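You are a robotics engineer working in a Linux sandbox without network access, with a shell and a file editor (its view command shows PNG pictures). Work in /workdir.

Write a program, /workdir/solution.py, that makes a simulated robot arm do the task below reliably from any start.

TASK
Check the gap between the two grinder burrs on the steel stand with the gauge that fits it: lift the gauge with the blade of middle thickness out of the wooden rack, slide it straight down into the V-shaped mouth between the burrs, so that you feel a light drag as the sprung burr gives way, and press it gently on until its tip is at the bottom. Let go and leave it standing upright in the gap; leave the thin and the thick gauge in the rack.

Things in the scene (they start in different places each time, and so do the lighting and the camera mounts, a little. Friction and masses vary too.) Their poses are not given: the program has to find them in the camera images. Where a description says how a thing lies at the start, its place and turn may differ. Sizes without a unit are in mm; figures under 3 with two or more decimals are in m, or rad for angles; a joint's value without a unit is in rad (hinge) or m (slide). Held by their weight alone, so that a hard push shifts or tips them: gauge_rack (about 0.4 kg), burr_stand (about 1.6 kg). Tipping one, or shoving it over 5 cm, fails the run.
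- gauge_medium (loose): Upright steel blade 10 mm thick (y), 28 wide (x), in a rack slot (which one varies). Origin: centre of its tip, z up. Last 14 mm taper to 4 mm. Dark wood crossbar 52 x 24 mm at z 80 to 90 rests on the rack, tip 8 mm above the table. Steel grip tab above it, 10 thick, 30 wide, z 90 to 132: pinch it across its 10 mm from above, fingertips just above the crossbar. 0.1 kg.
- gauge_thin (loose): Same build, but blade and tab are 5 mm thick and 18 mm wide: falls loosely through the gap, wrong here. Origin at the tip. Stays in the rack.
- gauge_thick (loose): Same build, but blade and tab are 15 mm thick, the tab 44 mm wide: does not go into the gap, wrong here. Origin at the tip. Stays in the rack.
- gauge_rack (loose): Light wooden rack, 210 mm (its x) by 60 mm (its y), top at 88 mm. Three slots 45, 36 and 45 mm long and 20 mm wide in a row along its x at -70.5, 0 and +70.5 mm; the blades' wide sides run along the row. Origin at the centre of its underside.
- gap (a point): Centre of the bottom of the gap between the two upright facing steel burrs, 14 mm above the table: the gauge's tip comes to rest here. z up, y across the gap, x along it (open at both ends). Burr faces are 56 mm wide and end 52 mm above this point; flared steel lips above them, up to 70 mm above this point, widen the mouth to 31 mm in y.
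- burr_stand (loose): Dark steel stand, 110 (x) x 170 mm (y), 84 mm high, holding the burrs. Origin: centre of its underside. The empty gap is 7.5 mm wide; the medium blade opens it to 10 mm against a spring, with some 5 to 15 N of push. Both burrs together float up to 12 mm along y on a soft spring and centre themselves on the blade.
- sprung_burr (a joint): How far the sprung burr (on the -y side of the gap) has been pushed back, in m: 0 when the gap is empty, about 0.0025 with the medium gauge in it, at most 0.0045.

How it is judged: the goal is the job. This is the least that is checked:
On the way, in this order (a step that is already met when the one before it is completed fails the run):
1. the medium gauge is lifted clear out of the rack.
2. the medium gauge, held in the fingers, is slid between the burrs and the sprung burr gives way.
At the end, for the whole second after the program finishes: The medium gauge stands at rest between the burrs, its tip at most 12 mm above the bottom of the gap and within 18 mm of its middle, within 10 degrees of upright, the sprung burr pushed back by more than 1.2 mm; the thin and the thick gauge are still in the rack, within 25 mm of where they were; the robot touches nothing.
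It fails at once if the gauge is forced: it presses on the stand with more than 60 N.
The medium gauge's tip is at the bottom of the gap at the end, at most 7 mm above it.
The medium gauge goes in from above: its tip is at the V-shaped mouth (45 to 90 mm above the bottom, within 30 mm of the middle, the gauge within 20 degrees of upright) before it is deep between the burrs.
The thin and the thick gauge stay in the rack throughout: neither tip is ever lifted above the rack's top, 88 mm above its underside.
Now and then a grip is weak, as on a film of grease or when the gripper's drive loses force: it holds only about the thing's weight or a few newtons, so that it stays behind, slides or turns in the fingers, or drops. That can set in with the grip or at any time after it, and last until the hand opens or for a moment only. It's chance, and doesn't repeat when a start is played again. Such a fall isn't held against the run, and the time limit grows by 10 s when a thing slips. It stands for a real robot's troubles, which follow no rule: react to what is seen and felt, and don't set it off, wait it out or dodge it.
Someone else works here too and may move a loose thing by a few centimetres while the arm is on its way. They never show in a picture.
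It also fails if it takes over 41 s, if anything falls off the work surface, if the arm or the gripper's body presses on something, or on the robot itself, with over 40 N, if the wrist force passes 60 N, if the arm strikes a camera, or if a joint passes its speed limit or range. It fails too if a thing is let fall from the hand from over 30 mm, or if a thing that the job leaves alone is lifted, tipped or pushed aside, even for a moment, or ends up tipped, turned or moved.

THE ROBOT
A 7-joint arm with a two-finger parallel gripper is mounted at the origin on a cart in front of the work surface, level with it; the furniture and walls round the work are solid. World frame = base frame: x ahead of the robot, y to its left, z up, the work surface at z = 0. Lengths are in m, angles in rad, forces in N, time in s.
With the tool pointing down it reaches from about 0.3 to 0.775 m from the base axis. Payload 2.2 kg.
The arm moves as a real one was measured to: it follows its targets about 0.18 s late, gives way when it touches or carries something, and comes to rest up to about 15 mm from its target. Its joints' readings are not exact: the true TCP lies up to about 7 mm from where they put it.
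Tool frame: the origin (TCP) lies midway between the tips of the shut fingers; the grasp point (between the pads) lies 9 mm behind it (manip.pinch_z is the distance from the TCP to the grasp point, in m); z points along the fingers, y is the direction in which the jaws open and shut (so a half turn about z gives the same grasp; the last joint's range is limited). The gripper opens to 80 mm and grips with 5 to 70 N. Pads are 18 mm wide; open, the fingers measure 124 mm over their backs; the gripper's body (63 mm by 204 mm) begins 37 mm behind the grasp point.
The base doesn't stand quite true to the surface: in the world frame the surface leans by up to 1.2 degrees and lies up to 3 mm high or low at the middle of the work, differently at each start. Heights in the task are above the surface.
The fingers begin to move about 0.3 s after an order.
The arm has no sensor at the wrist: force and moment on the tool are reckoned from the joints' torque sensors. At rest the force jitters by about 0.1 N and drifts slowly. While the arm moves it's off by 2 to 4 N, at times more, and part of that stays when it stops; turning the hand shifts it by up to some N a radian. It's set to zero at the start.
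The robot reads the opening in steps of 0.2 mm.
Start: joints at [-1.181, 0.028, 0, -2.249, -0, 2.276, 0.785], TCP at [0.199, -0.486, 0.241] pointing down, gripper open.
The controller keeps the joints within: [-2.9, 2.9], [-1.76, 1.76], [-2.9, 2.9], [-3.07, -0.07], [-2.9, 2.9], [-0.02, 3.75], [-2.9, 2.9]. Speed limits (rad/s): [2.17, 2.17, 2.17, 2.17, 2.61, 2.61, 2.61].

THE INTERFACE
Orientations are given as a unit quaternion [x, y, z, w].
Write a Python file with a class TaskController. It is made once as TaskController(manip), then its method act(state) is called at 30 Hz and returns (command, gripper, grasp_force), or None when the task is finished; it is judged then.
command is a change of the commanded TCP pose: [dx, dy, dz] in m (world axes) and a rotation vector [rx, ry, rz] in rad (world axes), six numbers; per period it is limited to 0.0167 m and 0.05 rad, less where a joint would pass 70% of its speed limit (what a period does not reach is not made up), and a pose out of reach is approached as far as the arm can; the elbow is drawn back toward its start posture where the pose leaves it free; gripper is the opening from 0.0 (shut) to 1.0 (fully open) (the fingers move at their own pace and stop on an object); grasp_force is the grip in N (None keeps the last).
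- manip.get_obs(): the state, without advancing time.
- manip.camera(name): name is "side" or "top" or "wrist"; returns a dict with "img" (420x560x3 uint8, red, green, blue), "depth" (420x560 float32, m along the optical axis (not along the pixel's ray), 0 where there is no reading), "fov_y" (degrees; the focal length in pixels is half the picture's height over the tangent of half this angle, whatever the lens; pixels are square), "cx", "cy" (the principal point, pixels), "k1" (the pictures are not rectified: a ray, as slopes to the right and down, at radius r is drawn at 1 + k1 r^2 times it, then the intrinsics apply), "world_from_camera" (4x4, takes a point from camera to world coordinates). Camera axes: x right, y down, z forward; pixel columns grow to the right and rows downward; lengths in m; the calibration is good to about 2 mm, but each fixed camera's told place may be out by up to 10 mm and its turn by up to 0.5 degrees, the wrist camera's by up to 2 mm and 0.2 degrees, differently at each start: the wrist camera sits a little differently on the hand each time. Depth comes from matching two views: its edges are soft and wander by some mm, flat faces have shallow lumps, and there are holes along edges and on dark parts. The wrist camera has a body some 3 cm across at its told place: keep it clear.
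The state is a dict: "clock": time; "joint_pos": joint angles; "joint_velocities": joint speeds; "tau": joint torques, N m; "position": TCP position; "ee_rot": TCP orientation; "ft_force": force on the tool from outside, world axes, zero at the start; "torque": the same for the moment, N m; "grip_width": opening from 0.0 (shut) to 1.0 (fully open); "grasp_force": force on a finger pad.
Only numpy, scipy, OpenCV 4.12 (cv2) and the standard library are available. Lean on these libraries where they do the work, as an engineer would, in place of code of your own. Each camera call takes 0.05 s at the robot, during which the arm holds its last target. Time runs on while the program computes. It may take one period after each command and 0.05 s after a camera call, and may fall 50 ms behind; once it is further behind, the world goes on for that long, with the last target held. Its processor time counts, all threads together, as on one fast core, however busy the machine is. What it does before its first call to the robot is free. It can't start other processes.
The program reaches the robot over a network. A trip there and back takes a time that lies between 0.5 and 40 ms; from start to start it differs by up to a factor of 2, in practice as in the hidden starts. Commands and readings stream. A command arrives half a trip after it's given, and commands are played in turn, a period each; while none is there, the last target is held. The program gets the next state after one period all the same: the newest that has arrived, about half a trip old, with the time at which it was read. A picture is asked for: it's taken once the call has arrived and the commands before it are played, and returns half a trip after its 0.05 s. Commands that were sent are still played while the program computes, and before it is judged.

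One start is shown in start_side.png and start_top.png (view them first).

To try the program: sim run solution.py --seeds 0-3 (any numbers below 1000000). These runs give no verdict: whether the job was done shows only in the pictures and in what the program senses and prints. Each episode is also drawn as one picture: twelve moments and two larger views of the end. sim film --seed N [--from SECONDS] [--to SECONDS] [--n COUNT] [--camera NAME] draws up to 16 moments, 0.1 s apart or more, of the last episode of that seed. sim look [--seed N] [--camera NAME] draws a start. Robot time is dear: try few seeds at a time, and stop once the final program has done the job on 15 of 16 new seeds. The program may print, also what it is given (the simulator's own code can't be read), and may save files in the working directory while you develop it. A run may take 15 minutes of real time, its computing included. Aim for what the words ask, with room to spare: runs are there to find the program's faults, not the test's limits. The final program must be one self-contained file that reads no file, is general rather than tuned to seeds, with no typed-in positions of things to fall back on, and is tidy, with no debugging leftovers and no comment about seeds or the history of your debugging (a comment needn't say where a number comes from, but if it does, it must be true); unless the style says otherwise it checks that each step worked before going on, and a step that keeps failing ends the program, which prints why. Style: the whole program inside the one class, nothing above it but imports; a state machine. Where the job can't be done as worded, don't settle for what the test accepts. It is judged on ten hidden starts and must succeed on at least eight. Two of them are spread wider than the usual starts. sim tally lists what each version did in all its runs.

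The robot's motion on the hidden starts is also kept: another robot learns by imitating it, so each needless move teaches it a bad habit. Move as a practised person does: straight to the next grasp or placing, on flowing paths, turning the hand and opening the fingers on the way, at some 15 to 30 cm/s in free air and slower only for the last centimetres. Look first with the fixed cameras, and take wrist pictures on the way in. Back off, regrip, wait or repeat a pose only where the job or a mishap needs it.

View /workdir/start_side.png

View /workdir/start_top.png

```bash
cd /workdir; ls -la; sim --help; sim run --help; sim look --help; sim film --help; nproc; python3 -c "import numpy, scipy, cv2; print(numpy.__version__, scipy.__version__, cv2.__version__)"; python3 -c "import matplotlib"
```

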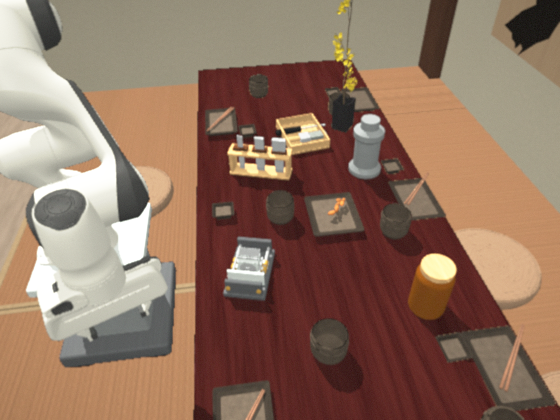

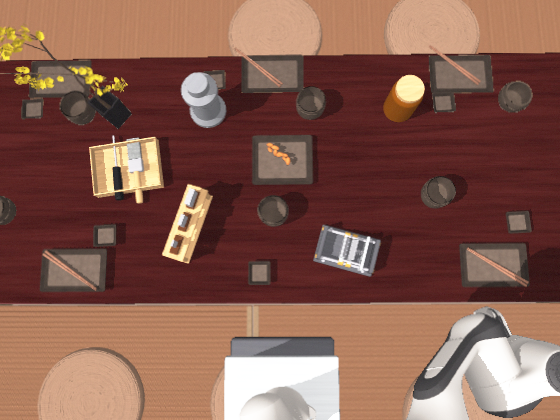

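```text
total 692
drwxr-xr-x  3 agent agent   4096 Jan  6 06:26 .
drwxr-xr-x 23 root  root    4096 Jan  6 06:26 ..
drwxr-xr-x  2 agent agent   4096 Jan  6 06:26 pics
-rw-r--r--  1 agent agent 346840 Jan  1  1970 start_side.png
-rw-r--r--  1 agent agent 347974 Jan  1  1970 start_top.png
usage: sim [-h] {run,look,film,tally} ...

positional arguments:
  {run,look,film,tally}

options:
  -h, --help            show this help message and exit
usage: sim run [-h] [--seeds SEEDS] [--film] program

positional arguments:
  program

options:
  -h, --help     show this help message and exit
  --seeds SEEDS
  --film
usage: sim look [-h] [--seed SEED] [--camera CAMERA]

options:
  -h, --help       show this help message and exit
  --seed SEED
  --camera CAMERA
usage: sim film [-h] [--seed SEED] [--from START] [--to STOP] [--n N]
                [--camera CAMERA]

options:
  -h, --help       show this help message and exit
  --seed SEED
  --from START
  --to STOP
  --n N
  --camera CAMERA
4
2.3.5 1.16.1 4.12.0
Traceback (most recent call last):
  File "<string>", line 1, in <module>
    import matplotlib
ModuleNotFoundError: No module named 'matplotlib'
```

```bash
cd /workdir; for s in 1 2 3 4 5 6; do sim look --seed $s; done; ls -la pics; sim tally
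```

```text
picture: /workdir/pics/look_1.png
picture: /workdir/pics/look_2.png
picture: /workdir/pics/look_3.png
picture: /workdir/pics/look_4.png
picture: /workdir/pics/look_5.png
picture: /workdir/pics/look_6.png
total 2084
drwxr-xr-x 2 agent agent   4096 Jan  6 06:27 .
drwxr-xr-x 3 agent agent   4096 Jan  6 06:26 ..
-rw-r--r-- 1 agent agent 353699 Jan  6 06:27 look_1.png
-rw-r--r-- 1 agent agent 351063 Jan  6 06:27 look_2.png
-rw-r--r-- 1 agent agent 350640 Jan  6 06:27 look_3.png
-rw-r--r-- 1 agent agent 351339 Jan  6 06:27 look_4.png
-rw-r--r-- 1 agent agent 355282 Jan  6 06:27 look_5.png
-rw-r--r-- 1 agent agent 355110 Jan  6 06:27 look_6.png
no runs yet
```

```bash
cd /workdir; for s in 1 2 3 4 5 6; do cp pics/look_$s.png pics/s$s.png; sim look --seed $s --camera top; done; ls pics; python3 -c "
import cv2,numpy as np,glob
print(glob.glob('pics/*'))
"
```

```text
picture: /workdir/pics/look_7.png
picture: /workdir/pics/look_8.png
picture: /workdir/pics/look_9.png
picture: /workdir/pics/look_10.png
picture: /workdir/pics/look_11.png
picture: /workdir/pics/look_12.png
look_1.png
look_10.png
look_11.png
look_12.png
look_2.png
look_3.png
look_4.png
look_5.png
look_6.png
look_7.png
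look_8.png
look_9.png
s1.png
s2.png
s3.png
s4.png
s5.png
s6.png
['pics/s3.png', 'pics/s5.png', 'pics/look_12.png', 'pics/s6.png', 'pics/look_5.png', 'pics/look_10.png', 'pics/look_8.png', 'pics/s4.png', 'pics/look_9.png', 'pics/look_4.png', 'pics/look_3.png', 'pics/look_6.png', 'pics/s2.png', 'pics/look_7.png', 'pics/s1.png', 'pics/look_11.png', 'pics/look_1.png', 'pics/look_2.png']
```

```bash
cd /workdir; rm pics/s?.png; python3 -c "
import cv2,numpy as np
for n,o in (('side',1),('top',7)):
    I=[cv2.imread(f'pics/look_{i+o}.png') for i in range(6)]
    cv2.imwrite(f'pics/m_{n}.png',np.vstack([np.hstack(I[:3]),np.hstack(I[3:])]))
"
```

View /workdir/pics/m_side.png

View /workdir/pics/m_top.png

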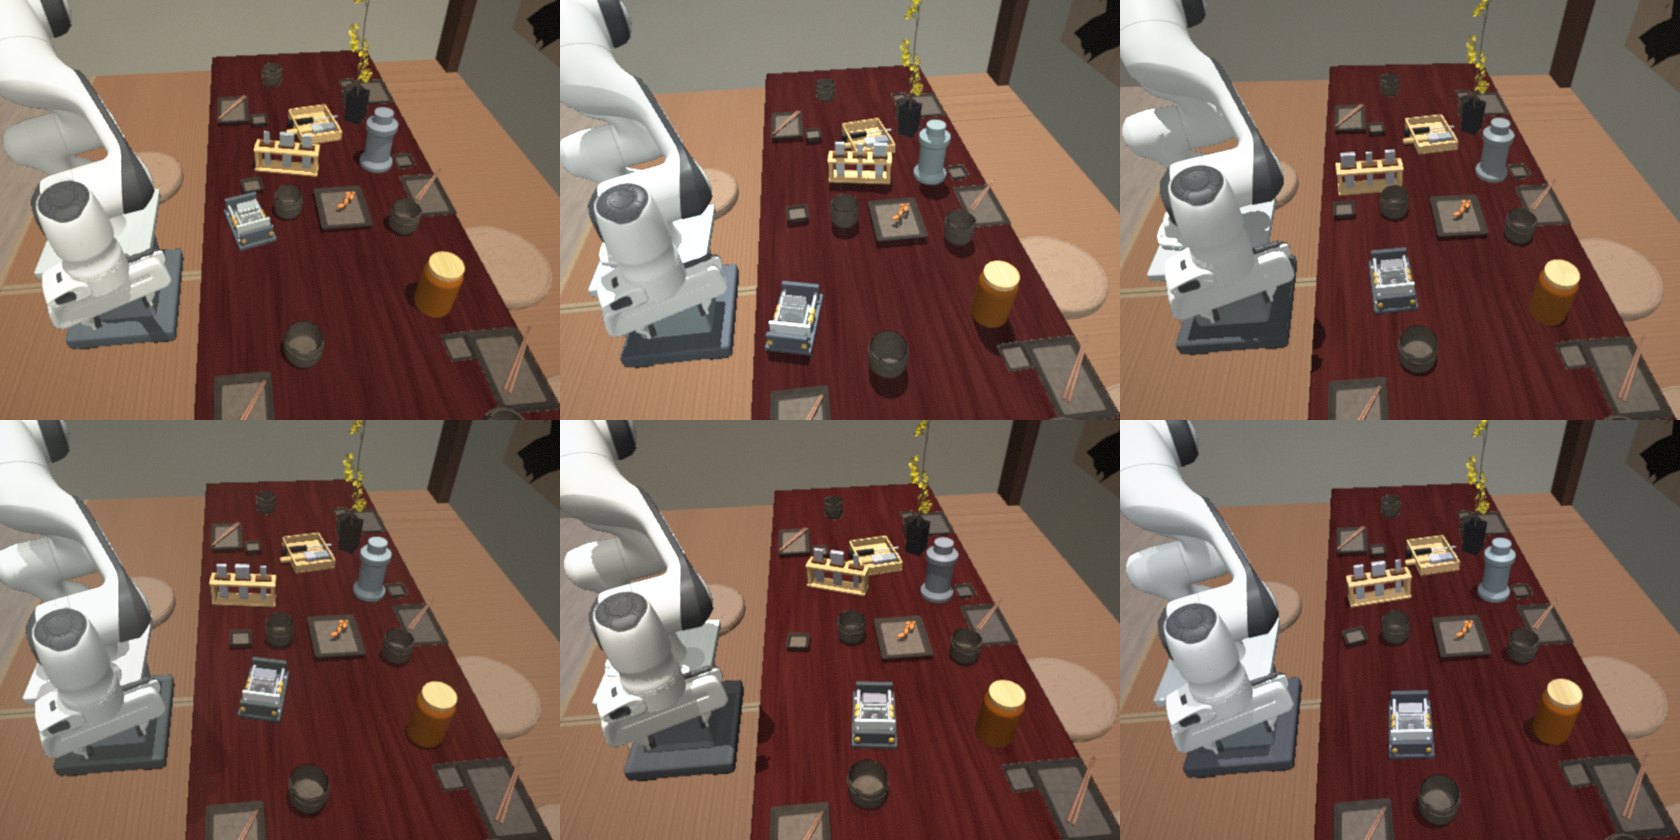

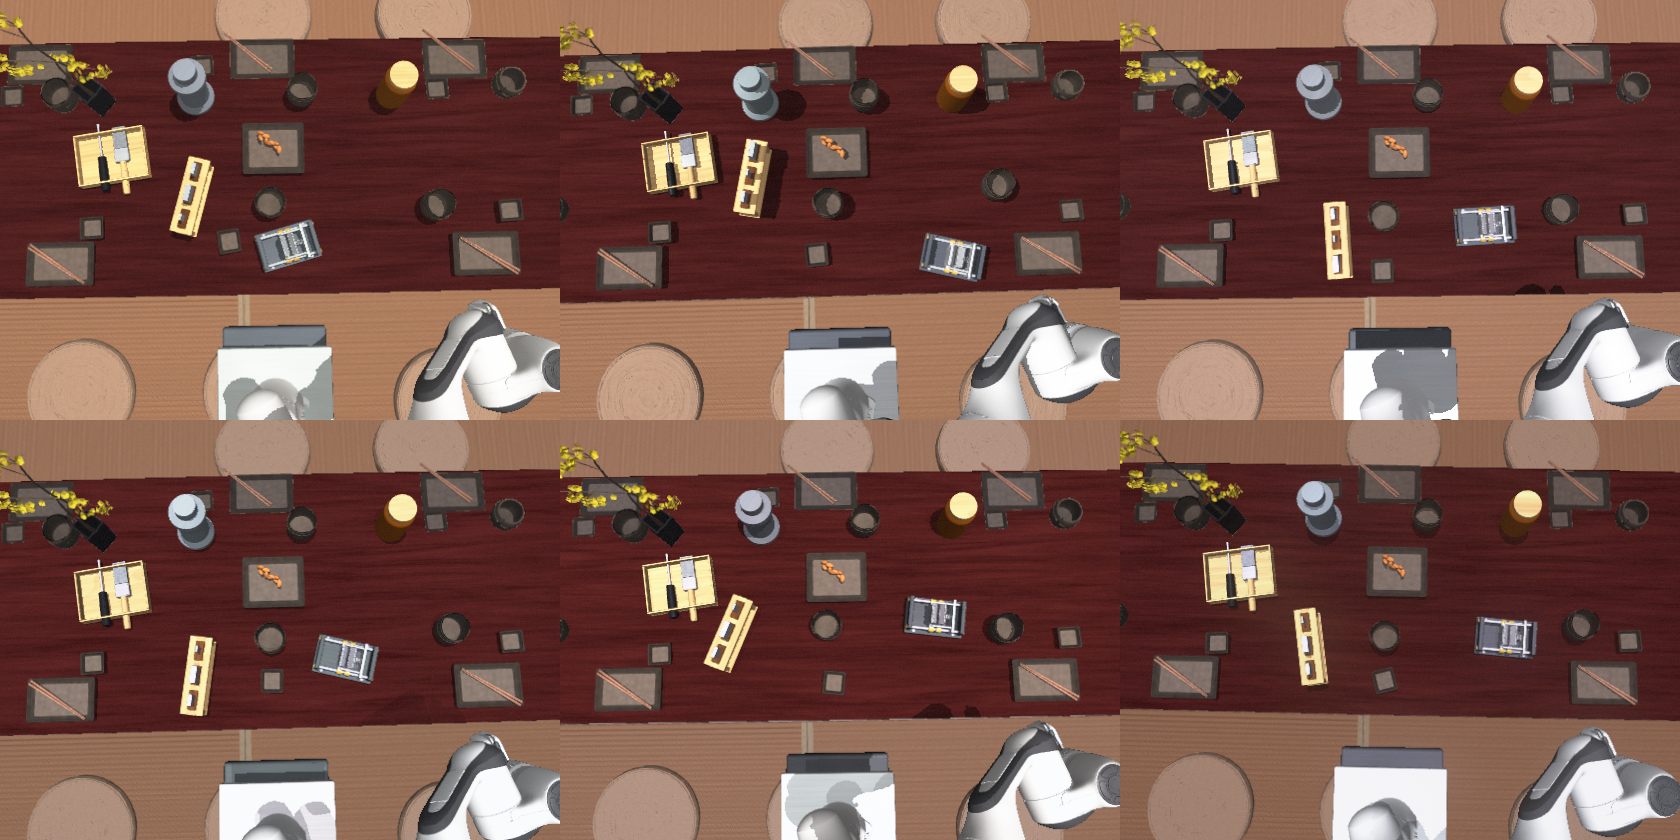

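```bash
cd /workdir; mkdir -p data dev; cat > dev/dump.py <<'E'
import numpy as np, pickle, time, os
class TaskController:
    def __init__(s, manip):
        s.m=manip
        print([a for a in dir(manip) if not a.startswith('_')], manip.pinch_z)
    def act(s, st):
        d={n:s.m.camera(n) for n in ('top','side','wrist')}
        d['st']=st
        k=len([f for f in os.listdir('/workdir/data') if f.startswith('start')])
        pickle.dump(d,open(f'/workdir/data/start{k}_{os.getpid()}.pkl','wb'))
        print(k,os.getpid(),st)
        for n in d:
            if n!='st': print(n,{a:b for a,b in d[n].items() if a not in('img','depth')})
        return None
E
time sim run dev/dump.py --seeds 1; ls data
```

```text
seed 1: ran (1.51 s)
  peaks (forces smoothed over 0.04 s; joint_speed as a share of its limit): {'wrist_N': 0.07, 'joint_speed': 0.0}
  printed:
    ['MotionError', 'camera', 'get_obs', 'pinch_z'] 0.0088
    0 1045 {'clock': 0.0, 'joint_pos': array([-1.18109919e+00,  2.64758565e-02,  1.01158354e-04, -2.24802854e+00,
            1.65397683e-06,  2.27616384e+00,  7.85397500e-01]), 'joint_velocities': array([-0.00157198, -0.00018218,  0.00202047,  0.00198473,  0.00109048,
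            0.00158871,  0.00106437]), 'tau': array([  0.44882667, -28.73521095,   0.50110366,  20.7674871 ,
             0.49246697,   2.2278802 ,   0.21979619]), 'position': array([ 0.19963882, -0.48595197,  0.24208661]), 'ee_rot': array([ 8.30662211e-01, -5.56776079e-01,  6.90313134e-04,  4.60331431e-04]), 'ft_force': array([0., 0., 0.]), 'torque': array([ 0.00232116, -0.00531071,  0.00157123]), 'grasp_force': 0.0, 'grip_width': 1.0002484472049689}
    top {'fov_y': 48.36050096367957, 'cx': 275.9841034361187, 'cy': 210.34858137441645, 'k1': -0.01968174242697796, 'world_from_camera': array([[-0.01899806, -0.99457481,  0.10227424,  0.3913913 ],
           [-0.99981443,  0.01857186, -0.00511791,  0.00713985],
           [ 0.00319072, -0.1023525 , -0.99474308,  1.34108721],
           [ 0.        ,  0.        ,  0.        ,  1.        ]])}
    side {'fov_y': 50.45359632312225, 'cx': 283.564547508076, 'cy': 210.7659349831013, 'k1': 0.005449424701108282, 'world_from_camera': array([[ 0.99478558, -0.08717395,  0.05293728,  0.47332466],
           [-0.09845683, -0.68543336,  0.7214481 , -0.97832223],
           [-0.0266065 , -0.7228982 , -0.69044209,  0.93801551],
           [ 0.        ,  0.        ,  0.        ,  1.        ]])}
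    wrist {'fov_y': 64.06031456038876, 'cx': 288.0455031670657, 'cy': 208.49133737378583, 'k1': -0.04295456654504178, 'world_from_camera': array([[-9.24997472e-01, -3.56574790e-01, -1.31278693e-01,
             2.27051170e-01],
           [-3.79973244e-01,  8.68128994e-01,  3.19331150e-01,
            -5.54346505e-01],
           [ 1.01402086e-04,  3.45262897e-01, -9.38506005e-01,
             3.33447741e-01],
           [ 0.00000000e+00,  0.00000000e+00,  0.00000000e+00,
             1.00000000e+00]])}
1 run
start0_1045.pkl

real	0m3.557s
user	0m0.029s
sys	0m0.004s
```

```bash
cd /workdir; rm data/*; cat > dev/dump.py <<'E'
import numpy as np, pickle, time, os
class TaskController:
    def __init__(s, manip):
        s.m=manip
    def act(s, st):
        d={n:s.m.camera(n) for n in ('top','side')}
        d['st']=st
        k=time.time_ns()
        pickle.dump(d,open(f'/workdir/data/start_{k}.pkl','wb'))
        print(k)
        return None
E
sim run dev/dump.py --seeds 0-11 > dev/dump.log; cat dev/dump.log | head -20; ls data
```

```text
seed 0: ran (1.43 s)
  peaks (forces smoothed over 0.04 s; joint_speed as a share of its limit): {'wrist_N': 0.06, 'joint_speed': 0.0}
  printed:
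    1799216897517152047
seed 1: ran (1.44 s)
  peaks (forces smoothed over 0.04 s; joint_speed as a share of its limit): {'wrist_N': 0.07, 'joint_speed': 0.0}
  printed:
    1799216895311742771
seed 2: ran (1.45 s)
  peaks (forces smoothed over 0.04 s; joint_speed as a share of its limit): {'wrist_N': 0.08, 'joint_speed': 0.0}
  printed:
    1799216897162054668
seed 3: ran (1.44 s)
  peaks (forces smoothed over 0.04 s; joint_speed as a share of its limit): {'wrist_N': 0.08, 'joint_speed': 0.0}
  printed:
    1799216897061270898
seed 4: ran (1.42 s)
  peaks (forces smoothed over 0.04 s; joint_speed as a share of its limit): {'wrist_N': 0.06, 'joint_speed': 0.0}
  printed:
    1799216899705914659
start_1799216895311742771.pkl
start_1799216897061270898.pkl
start_1799216897162054668.pkl
start_1799216897517152047.pkl
start_1799216899705914659.pkl
start_1799216901286486664.pkl
start_1799216901429353537.pkl
start_1799216903433959424.pkl
start_1799216904416976659.pkl
start_1799216905946848058.pkl
start_1799216905973800939.pkl
start_1799216907685041569.pkl
```

```bash
cd /workdir; python3 - <<'E'
import re,os
t=open('dev/dump.log').read()
for s,k in re.findall(r'seed (\d+):.*?printed:\s+(\d+)',t,re.S): os.rename(f'data/start_{k}.pkl',f'data/s{s}.pkl')
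E
cat > dev/lib.py <<'E'
import numpy as np, cv2, pickle
def cloud(c):
    h,w=c['depth'].shape; f=h/2/np.tan(np.radians(c['fov_y'])/2)
    u,v=np.meshgrid(np.arange(w),np.arange(h))
    xd=(u-c['cx'])/f; yd=(v-c['cy'])/f; x,y=xd,yd
    for _ in range(4):
        s=1+c['k1']*(x*x+y*y); x=xd/s; y=yd/s
    d=c['depth']; P=np.dstack([x*d,y*d,d]); T=c['world_from_camera']
    return P@T[:3,:3].T+T[:3,3], d>0
def cmap(z,lo,hi,ok=None):
    im=cv2.applyColorMap(np.uint8(np.clip((z-lo)/(hi-lo),0,1)*255),cv2.COLORMAP_TURBO)
    if ok is not None: im[~ok]=0
    return im
E
python3 - <<'E'
import sys; sys.path.insert(0,'dev')
from lib import *
d=pickle.load(open('data/s0.pkl','rb'))
rows=[]
for n,(a,b,c_,e) in (('top',(130,300,140,400)),('side',(120,310,170,350))):
    P,ok=cloud(d[n])
    im=np.hstack([d[n]['img'][a:b,c_:e,::-1],cmap(P[...,2],-.02,.15,ok)[a:b,c_:e]])
    rows.append(cv2.resize(im,(1600,int(im.shape[0]*1600/im.shape[1])),interpolation=cv2.INTER_NEAREST))
cv2.imwrite('pics/a.png',np.vstack(rows))
E
```

View /workdir/pics/a.png

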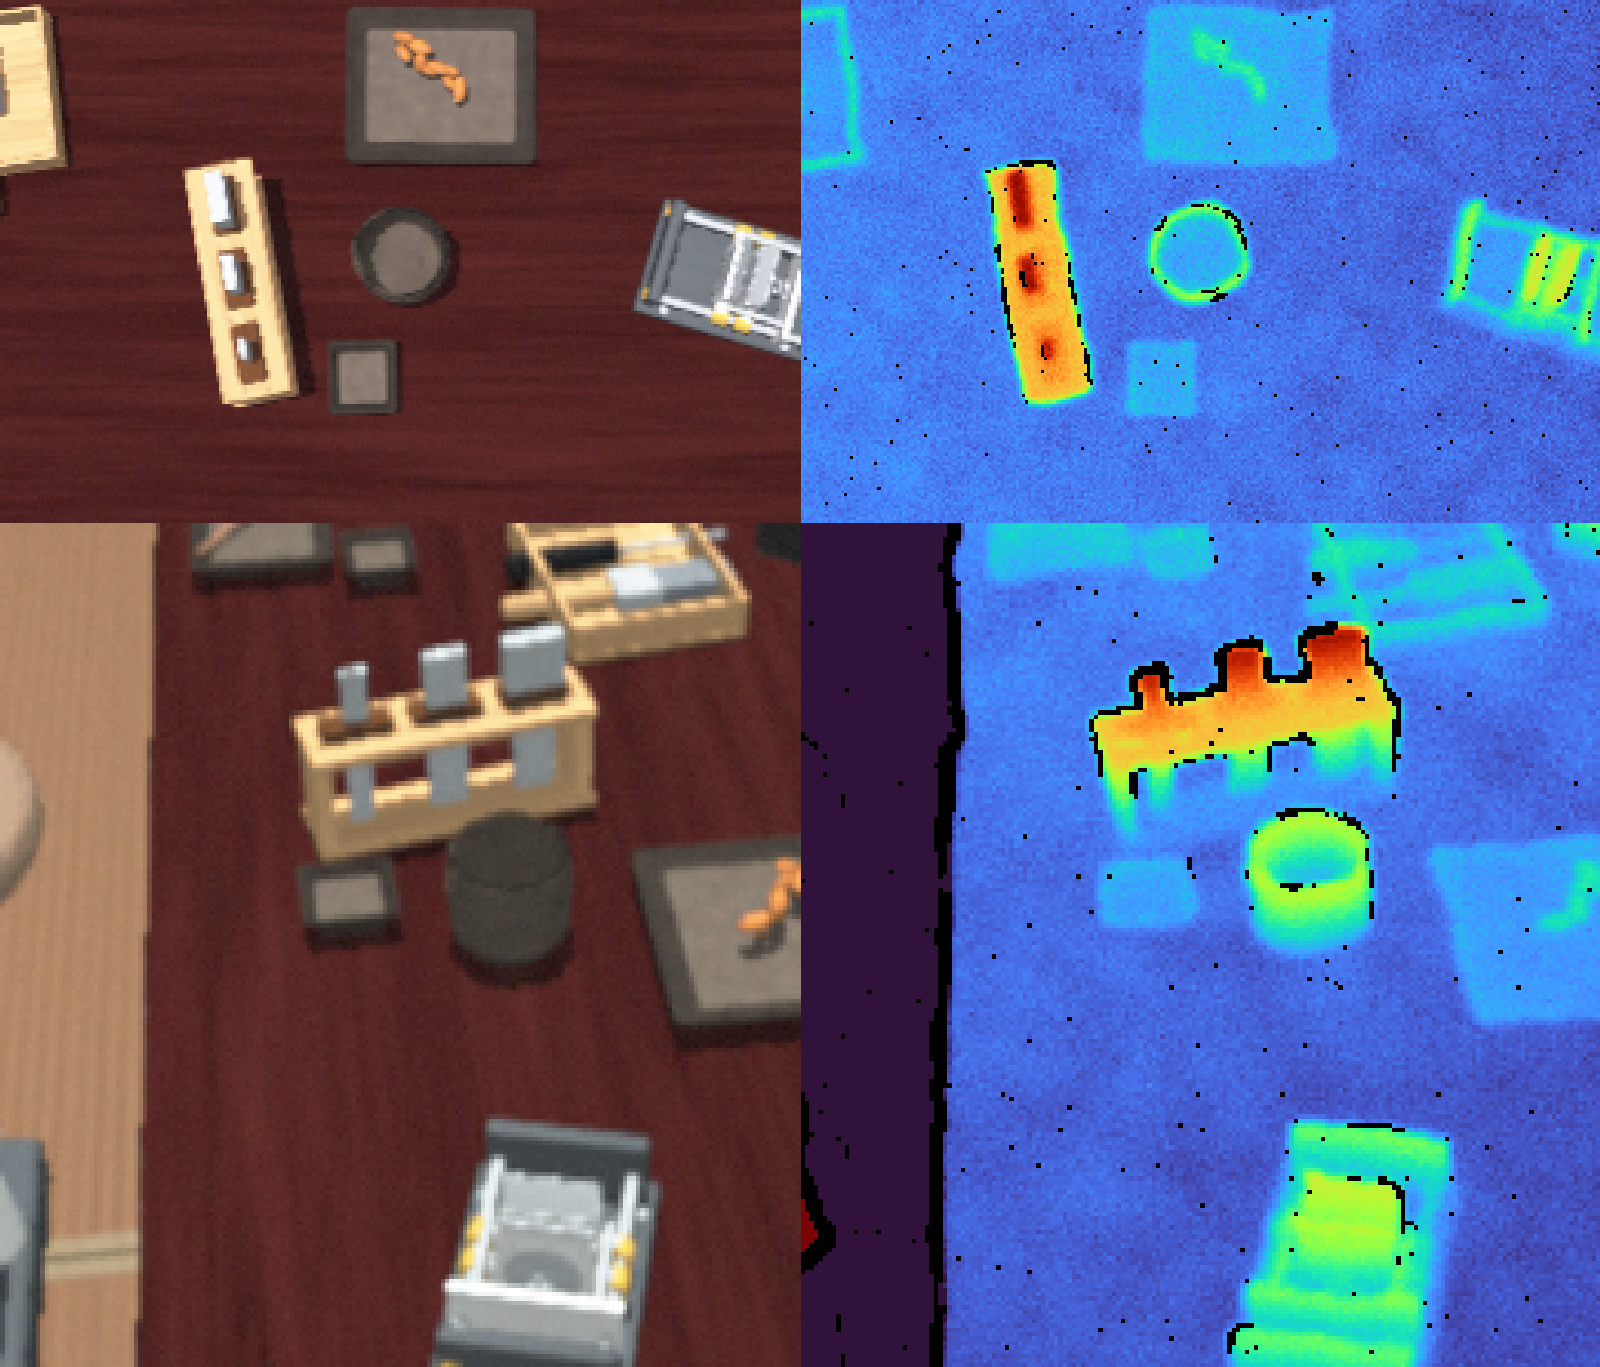

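```bash
cd /workdir; cat >> dev/lib.py <<'E'
def plane(P,ok):
    m=ok&(abs(P[...,2])<.03)&(P[...,0]>.3)&(P[...,0]<.8)&(abs(P[...,1])<.6)
    Q=P[m][::5]; A=np.c_[Q[:,:2],np.ones(len(Q))]; k=np.ones(len(Q),bool)
    for t in (.01,.006,.004,.004):
        c=np.linalg.lstsq(A[k],Q[k,2],rcond=None)[0]; k=abs(A@c-Q[:,2])<t
    return c
E
python3 - <<'E'
import sys; sys.path.insert(0,'dev')
from lib import *
for s in range(12):
    d=pickle.load(open(f'data/s{s}.pkl','rb'))
    P,ok=cloud(d['top']); c=plane(P,ok); h=P[...,2]-P[...,:2]@c[:2]-c[2]
    P2,ok2=cloud(d['side']); c2=plane(P2,ok2)
    print(s,np.round(c,4),round(c@[.5,0,1],4),np.round(c2,4),round(c2@[.5,0,1],4))
    m=(ok&(h>.035)&(h<.16)&(P[...,0]>.25)&(P[...,0]<.8)&(abs(P[...,1])<.5)).astype(np.uint8)
    m=cv2.morphologyEx(m,cv2.MORPH_CLOSE,np.ones((3,3)))
    n,l=cv2.connectedComponents(m)
    for i in range(1,n):
        k=(l==i)&ok&(h>.035)
        if k.sum()<400: continue
        r=cv2.minAreaRect(np.float32(P[k][:,:2]*1000))
        if max(r[1])>140: print('    ',k.sum(),np.round(r[0]),np.round(r[1]),round(r[2]),np.round(np.percentile(h[k],[50,95]),3))
E
```

```text
0 [-0.0005  0.0124  0.0038] 0.0036 [-0.0068  0.0165  0.0039] 0.0005
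     1648 [533. 178.] [223.  68.] 11 [0.089 0.131]
1 [-0.0166  0.0067  0.0053] -0.0029 [-0.019  -0.0013  0.0082] -0.0013
     1712 [569. 240.] [ 73. 215.] 75 [0.089 0.133]
2 [0.008  0.0177 0.0016] 0.0056 [ 0.0084  0.0204 -0.0002] 0.004
     1565 [653. 243.] [ 74. 219.] 80 [0.089 0.133]
3 [ 0.0175  0.0005 -0.0117] -0.003 [ 0.0204 -0.0006 -0.0183] -0.0081
     1661 [460. 164.] [220.  72.] 3 [0.089 0.133]
4 [-0.0143 -0.0016  0.0018] -0.0054 [-0.0166  0.0014  0.0108] 0.0025
     1726 [444. 215.] [ 70. 219.] 81 [0.089 0.131]
5 [-0.0001  0.0182 -0.0057] -0.0058 [0.0028 0.0228 0.004 ] 0.0054
     1697 [552. 302.] [ 78. 223.] 67 [0.09  0.133]
6 [-0.0111 -0.0007  0.0124] 0.0068 [-0.0086  0.005   0.0095] 0.0052
     1658 [487. 236.] [224.  69.] 10 [0.089 0.13 ]
7 [ 0.0186  0.0177 -0.007 ] 0.0023 [ 0.0076  0.0174 -0.0035] 0.0002
     1731 [528. 259.] [216.  74.] 2 [0.089 0.132]
8 [-0.0063 -0.0002  0.0083] 0.0051 [-0.0086 -0.0056  0.0017] -0.0026
     1692 [504.  91.] [ 68. 219.] 61 [0.089 0.131]
9 [-0.0101 -0.0075  0.008 ] 0.0029 [-0.0175  0.0005  0.0086] -0.0002
     1548 [663. 173.] [ 71. 224.] 85 [0.089 0.131]
10 [-0.0129  0.0161  0.0068] 0.0003 [-0.0177  0.0137  0.0176] 0.0087
     1702 [489. 307.] [226.  72.] 25 [0.088 0.131]
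11 [ 0.0034 -0.0065 -0.0051] -0.0034 [ 0.0082 -0.0032  0.002 ] 0.006
     1702 [499. 231.] [ 72. 220.] 78 [0.09  0.133]
```

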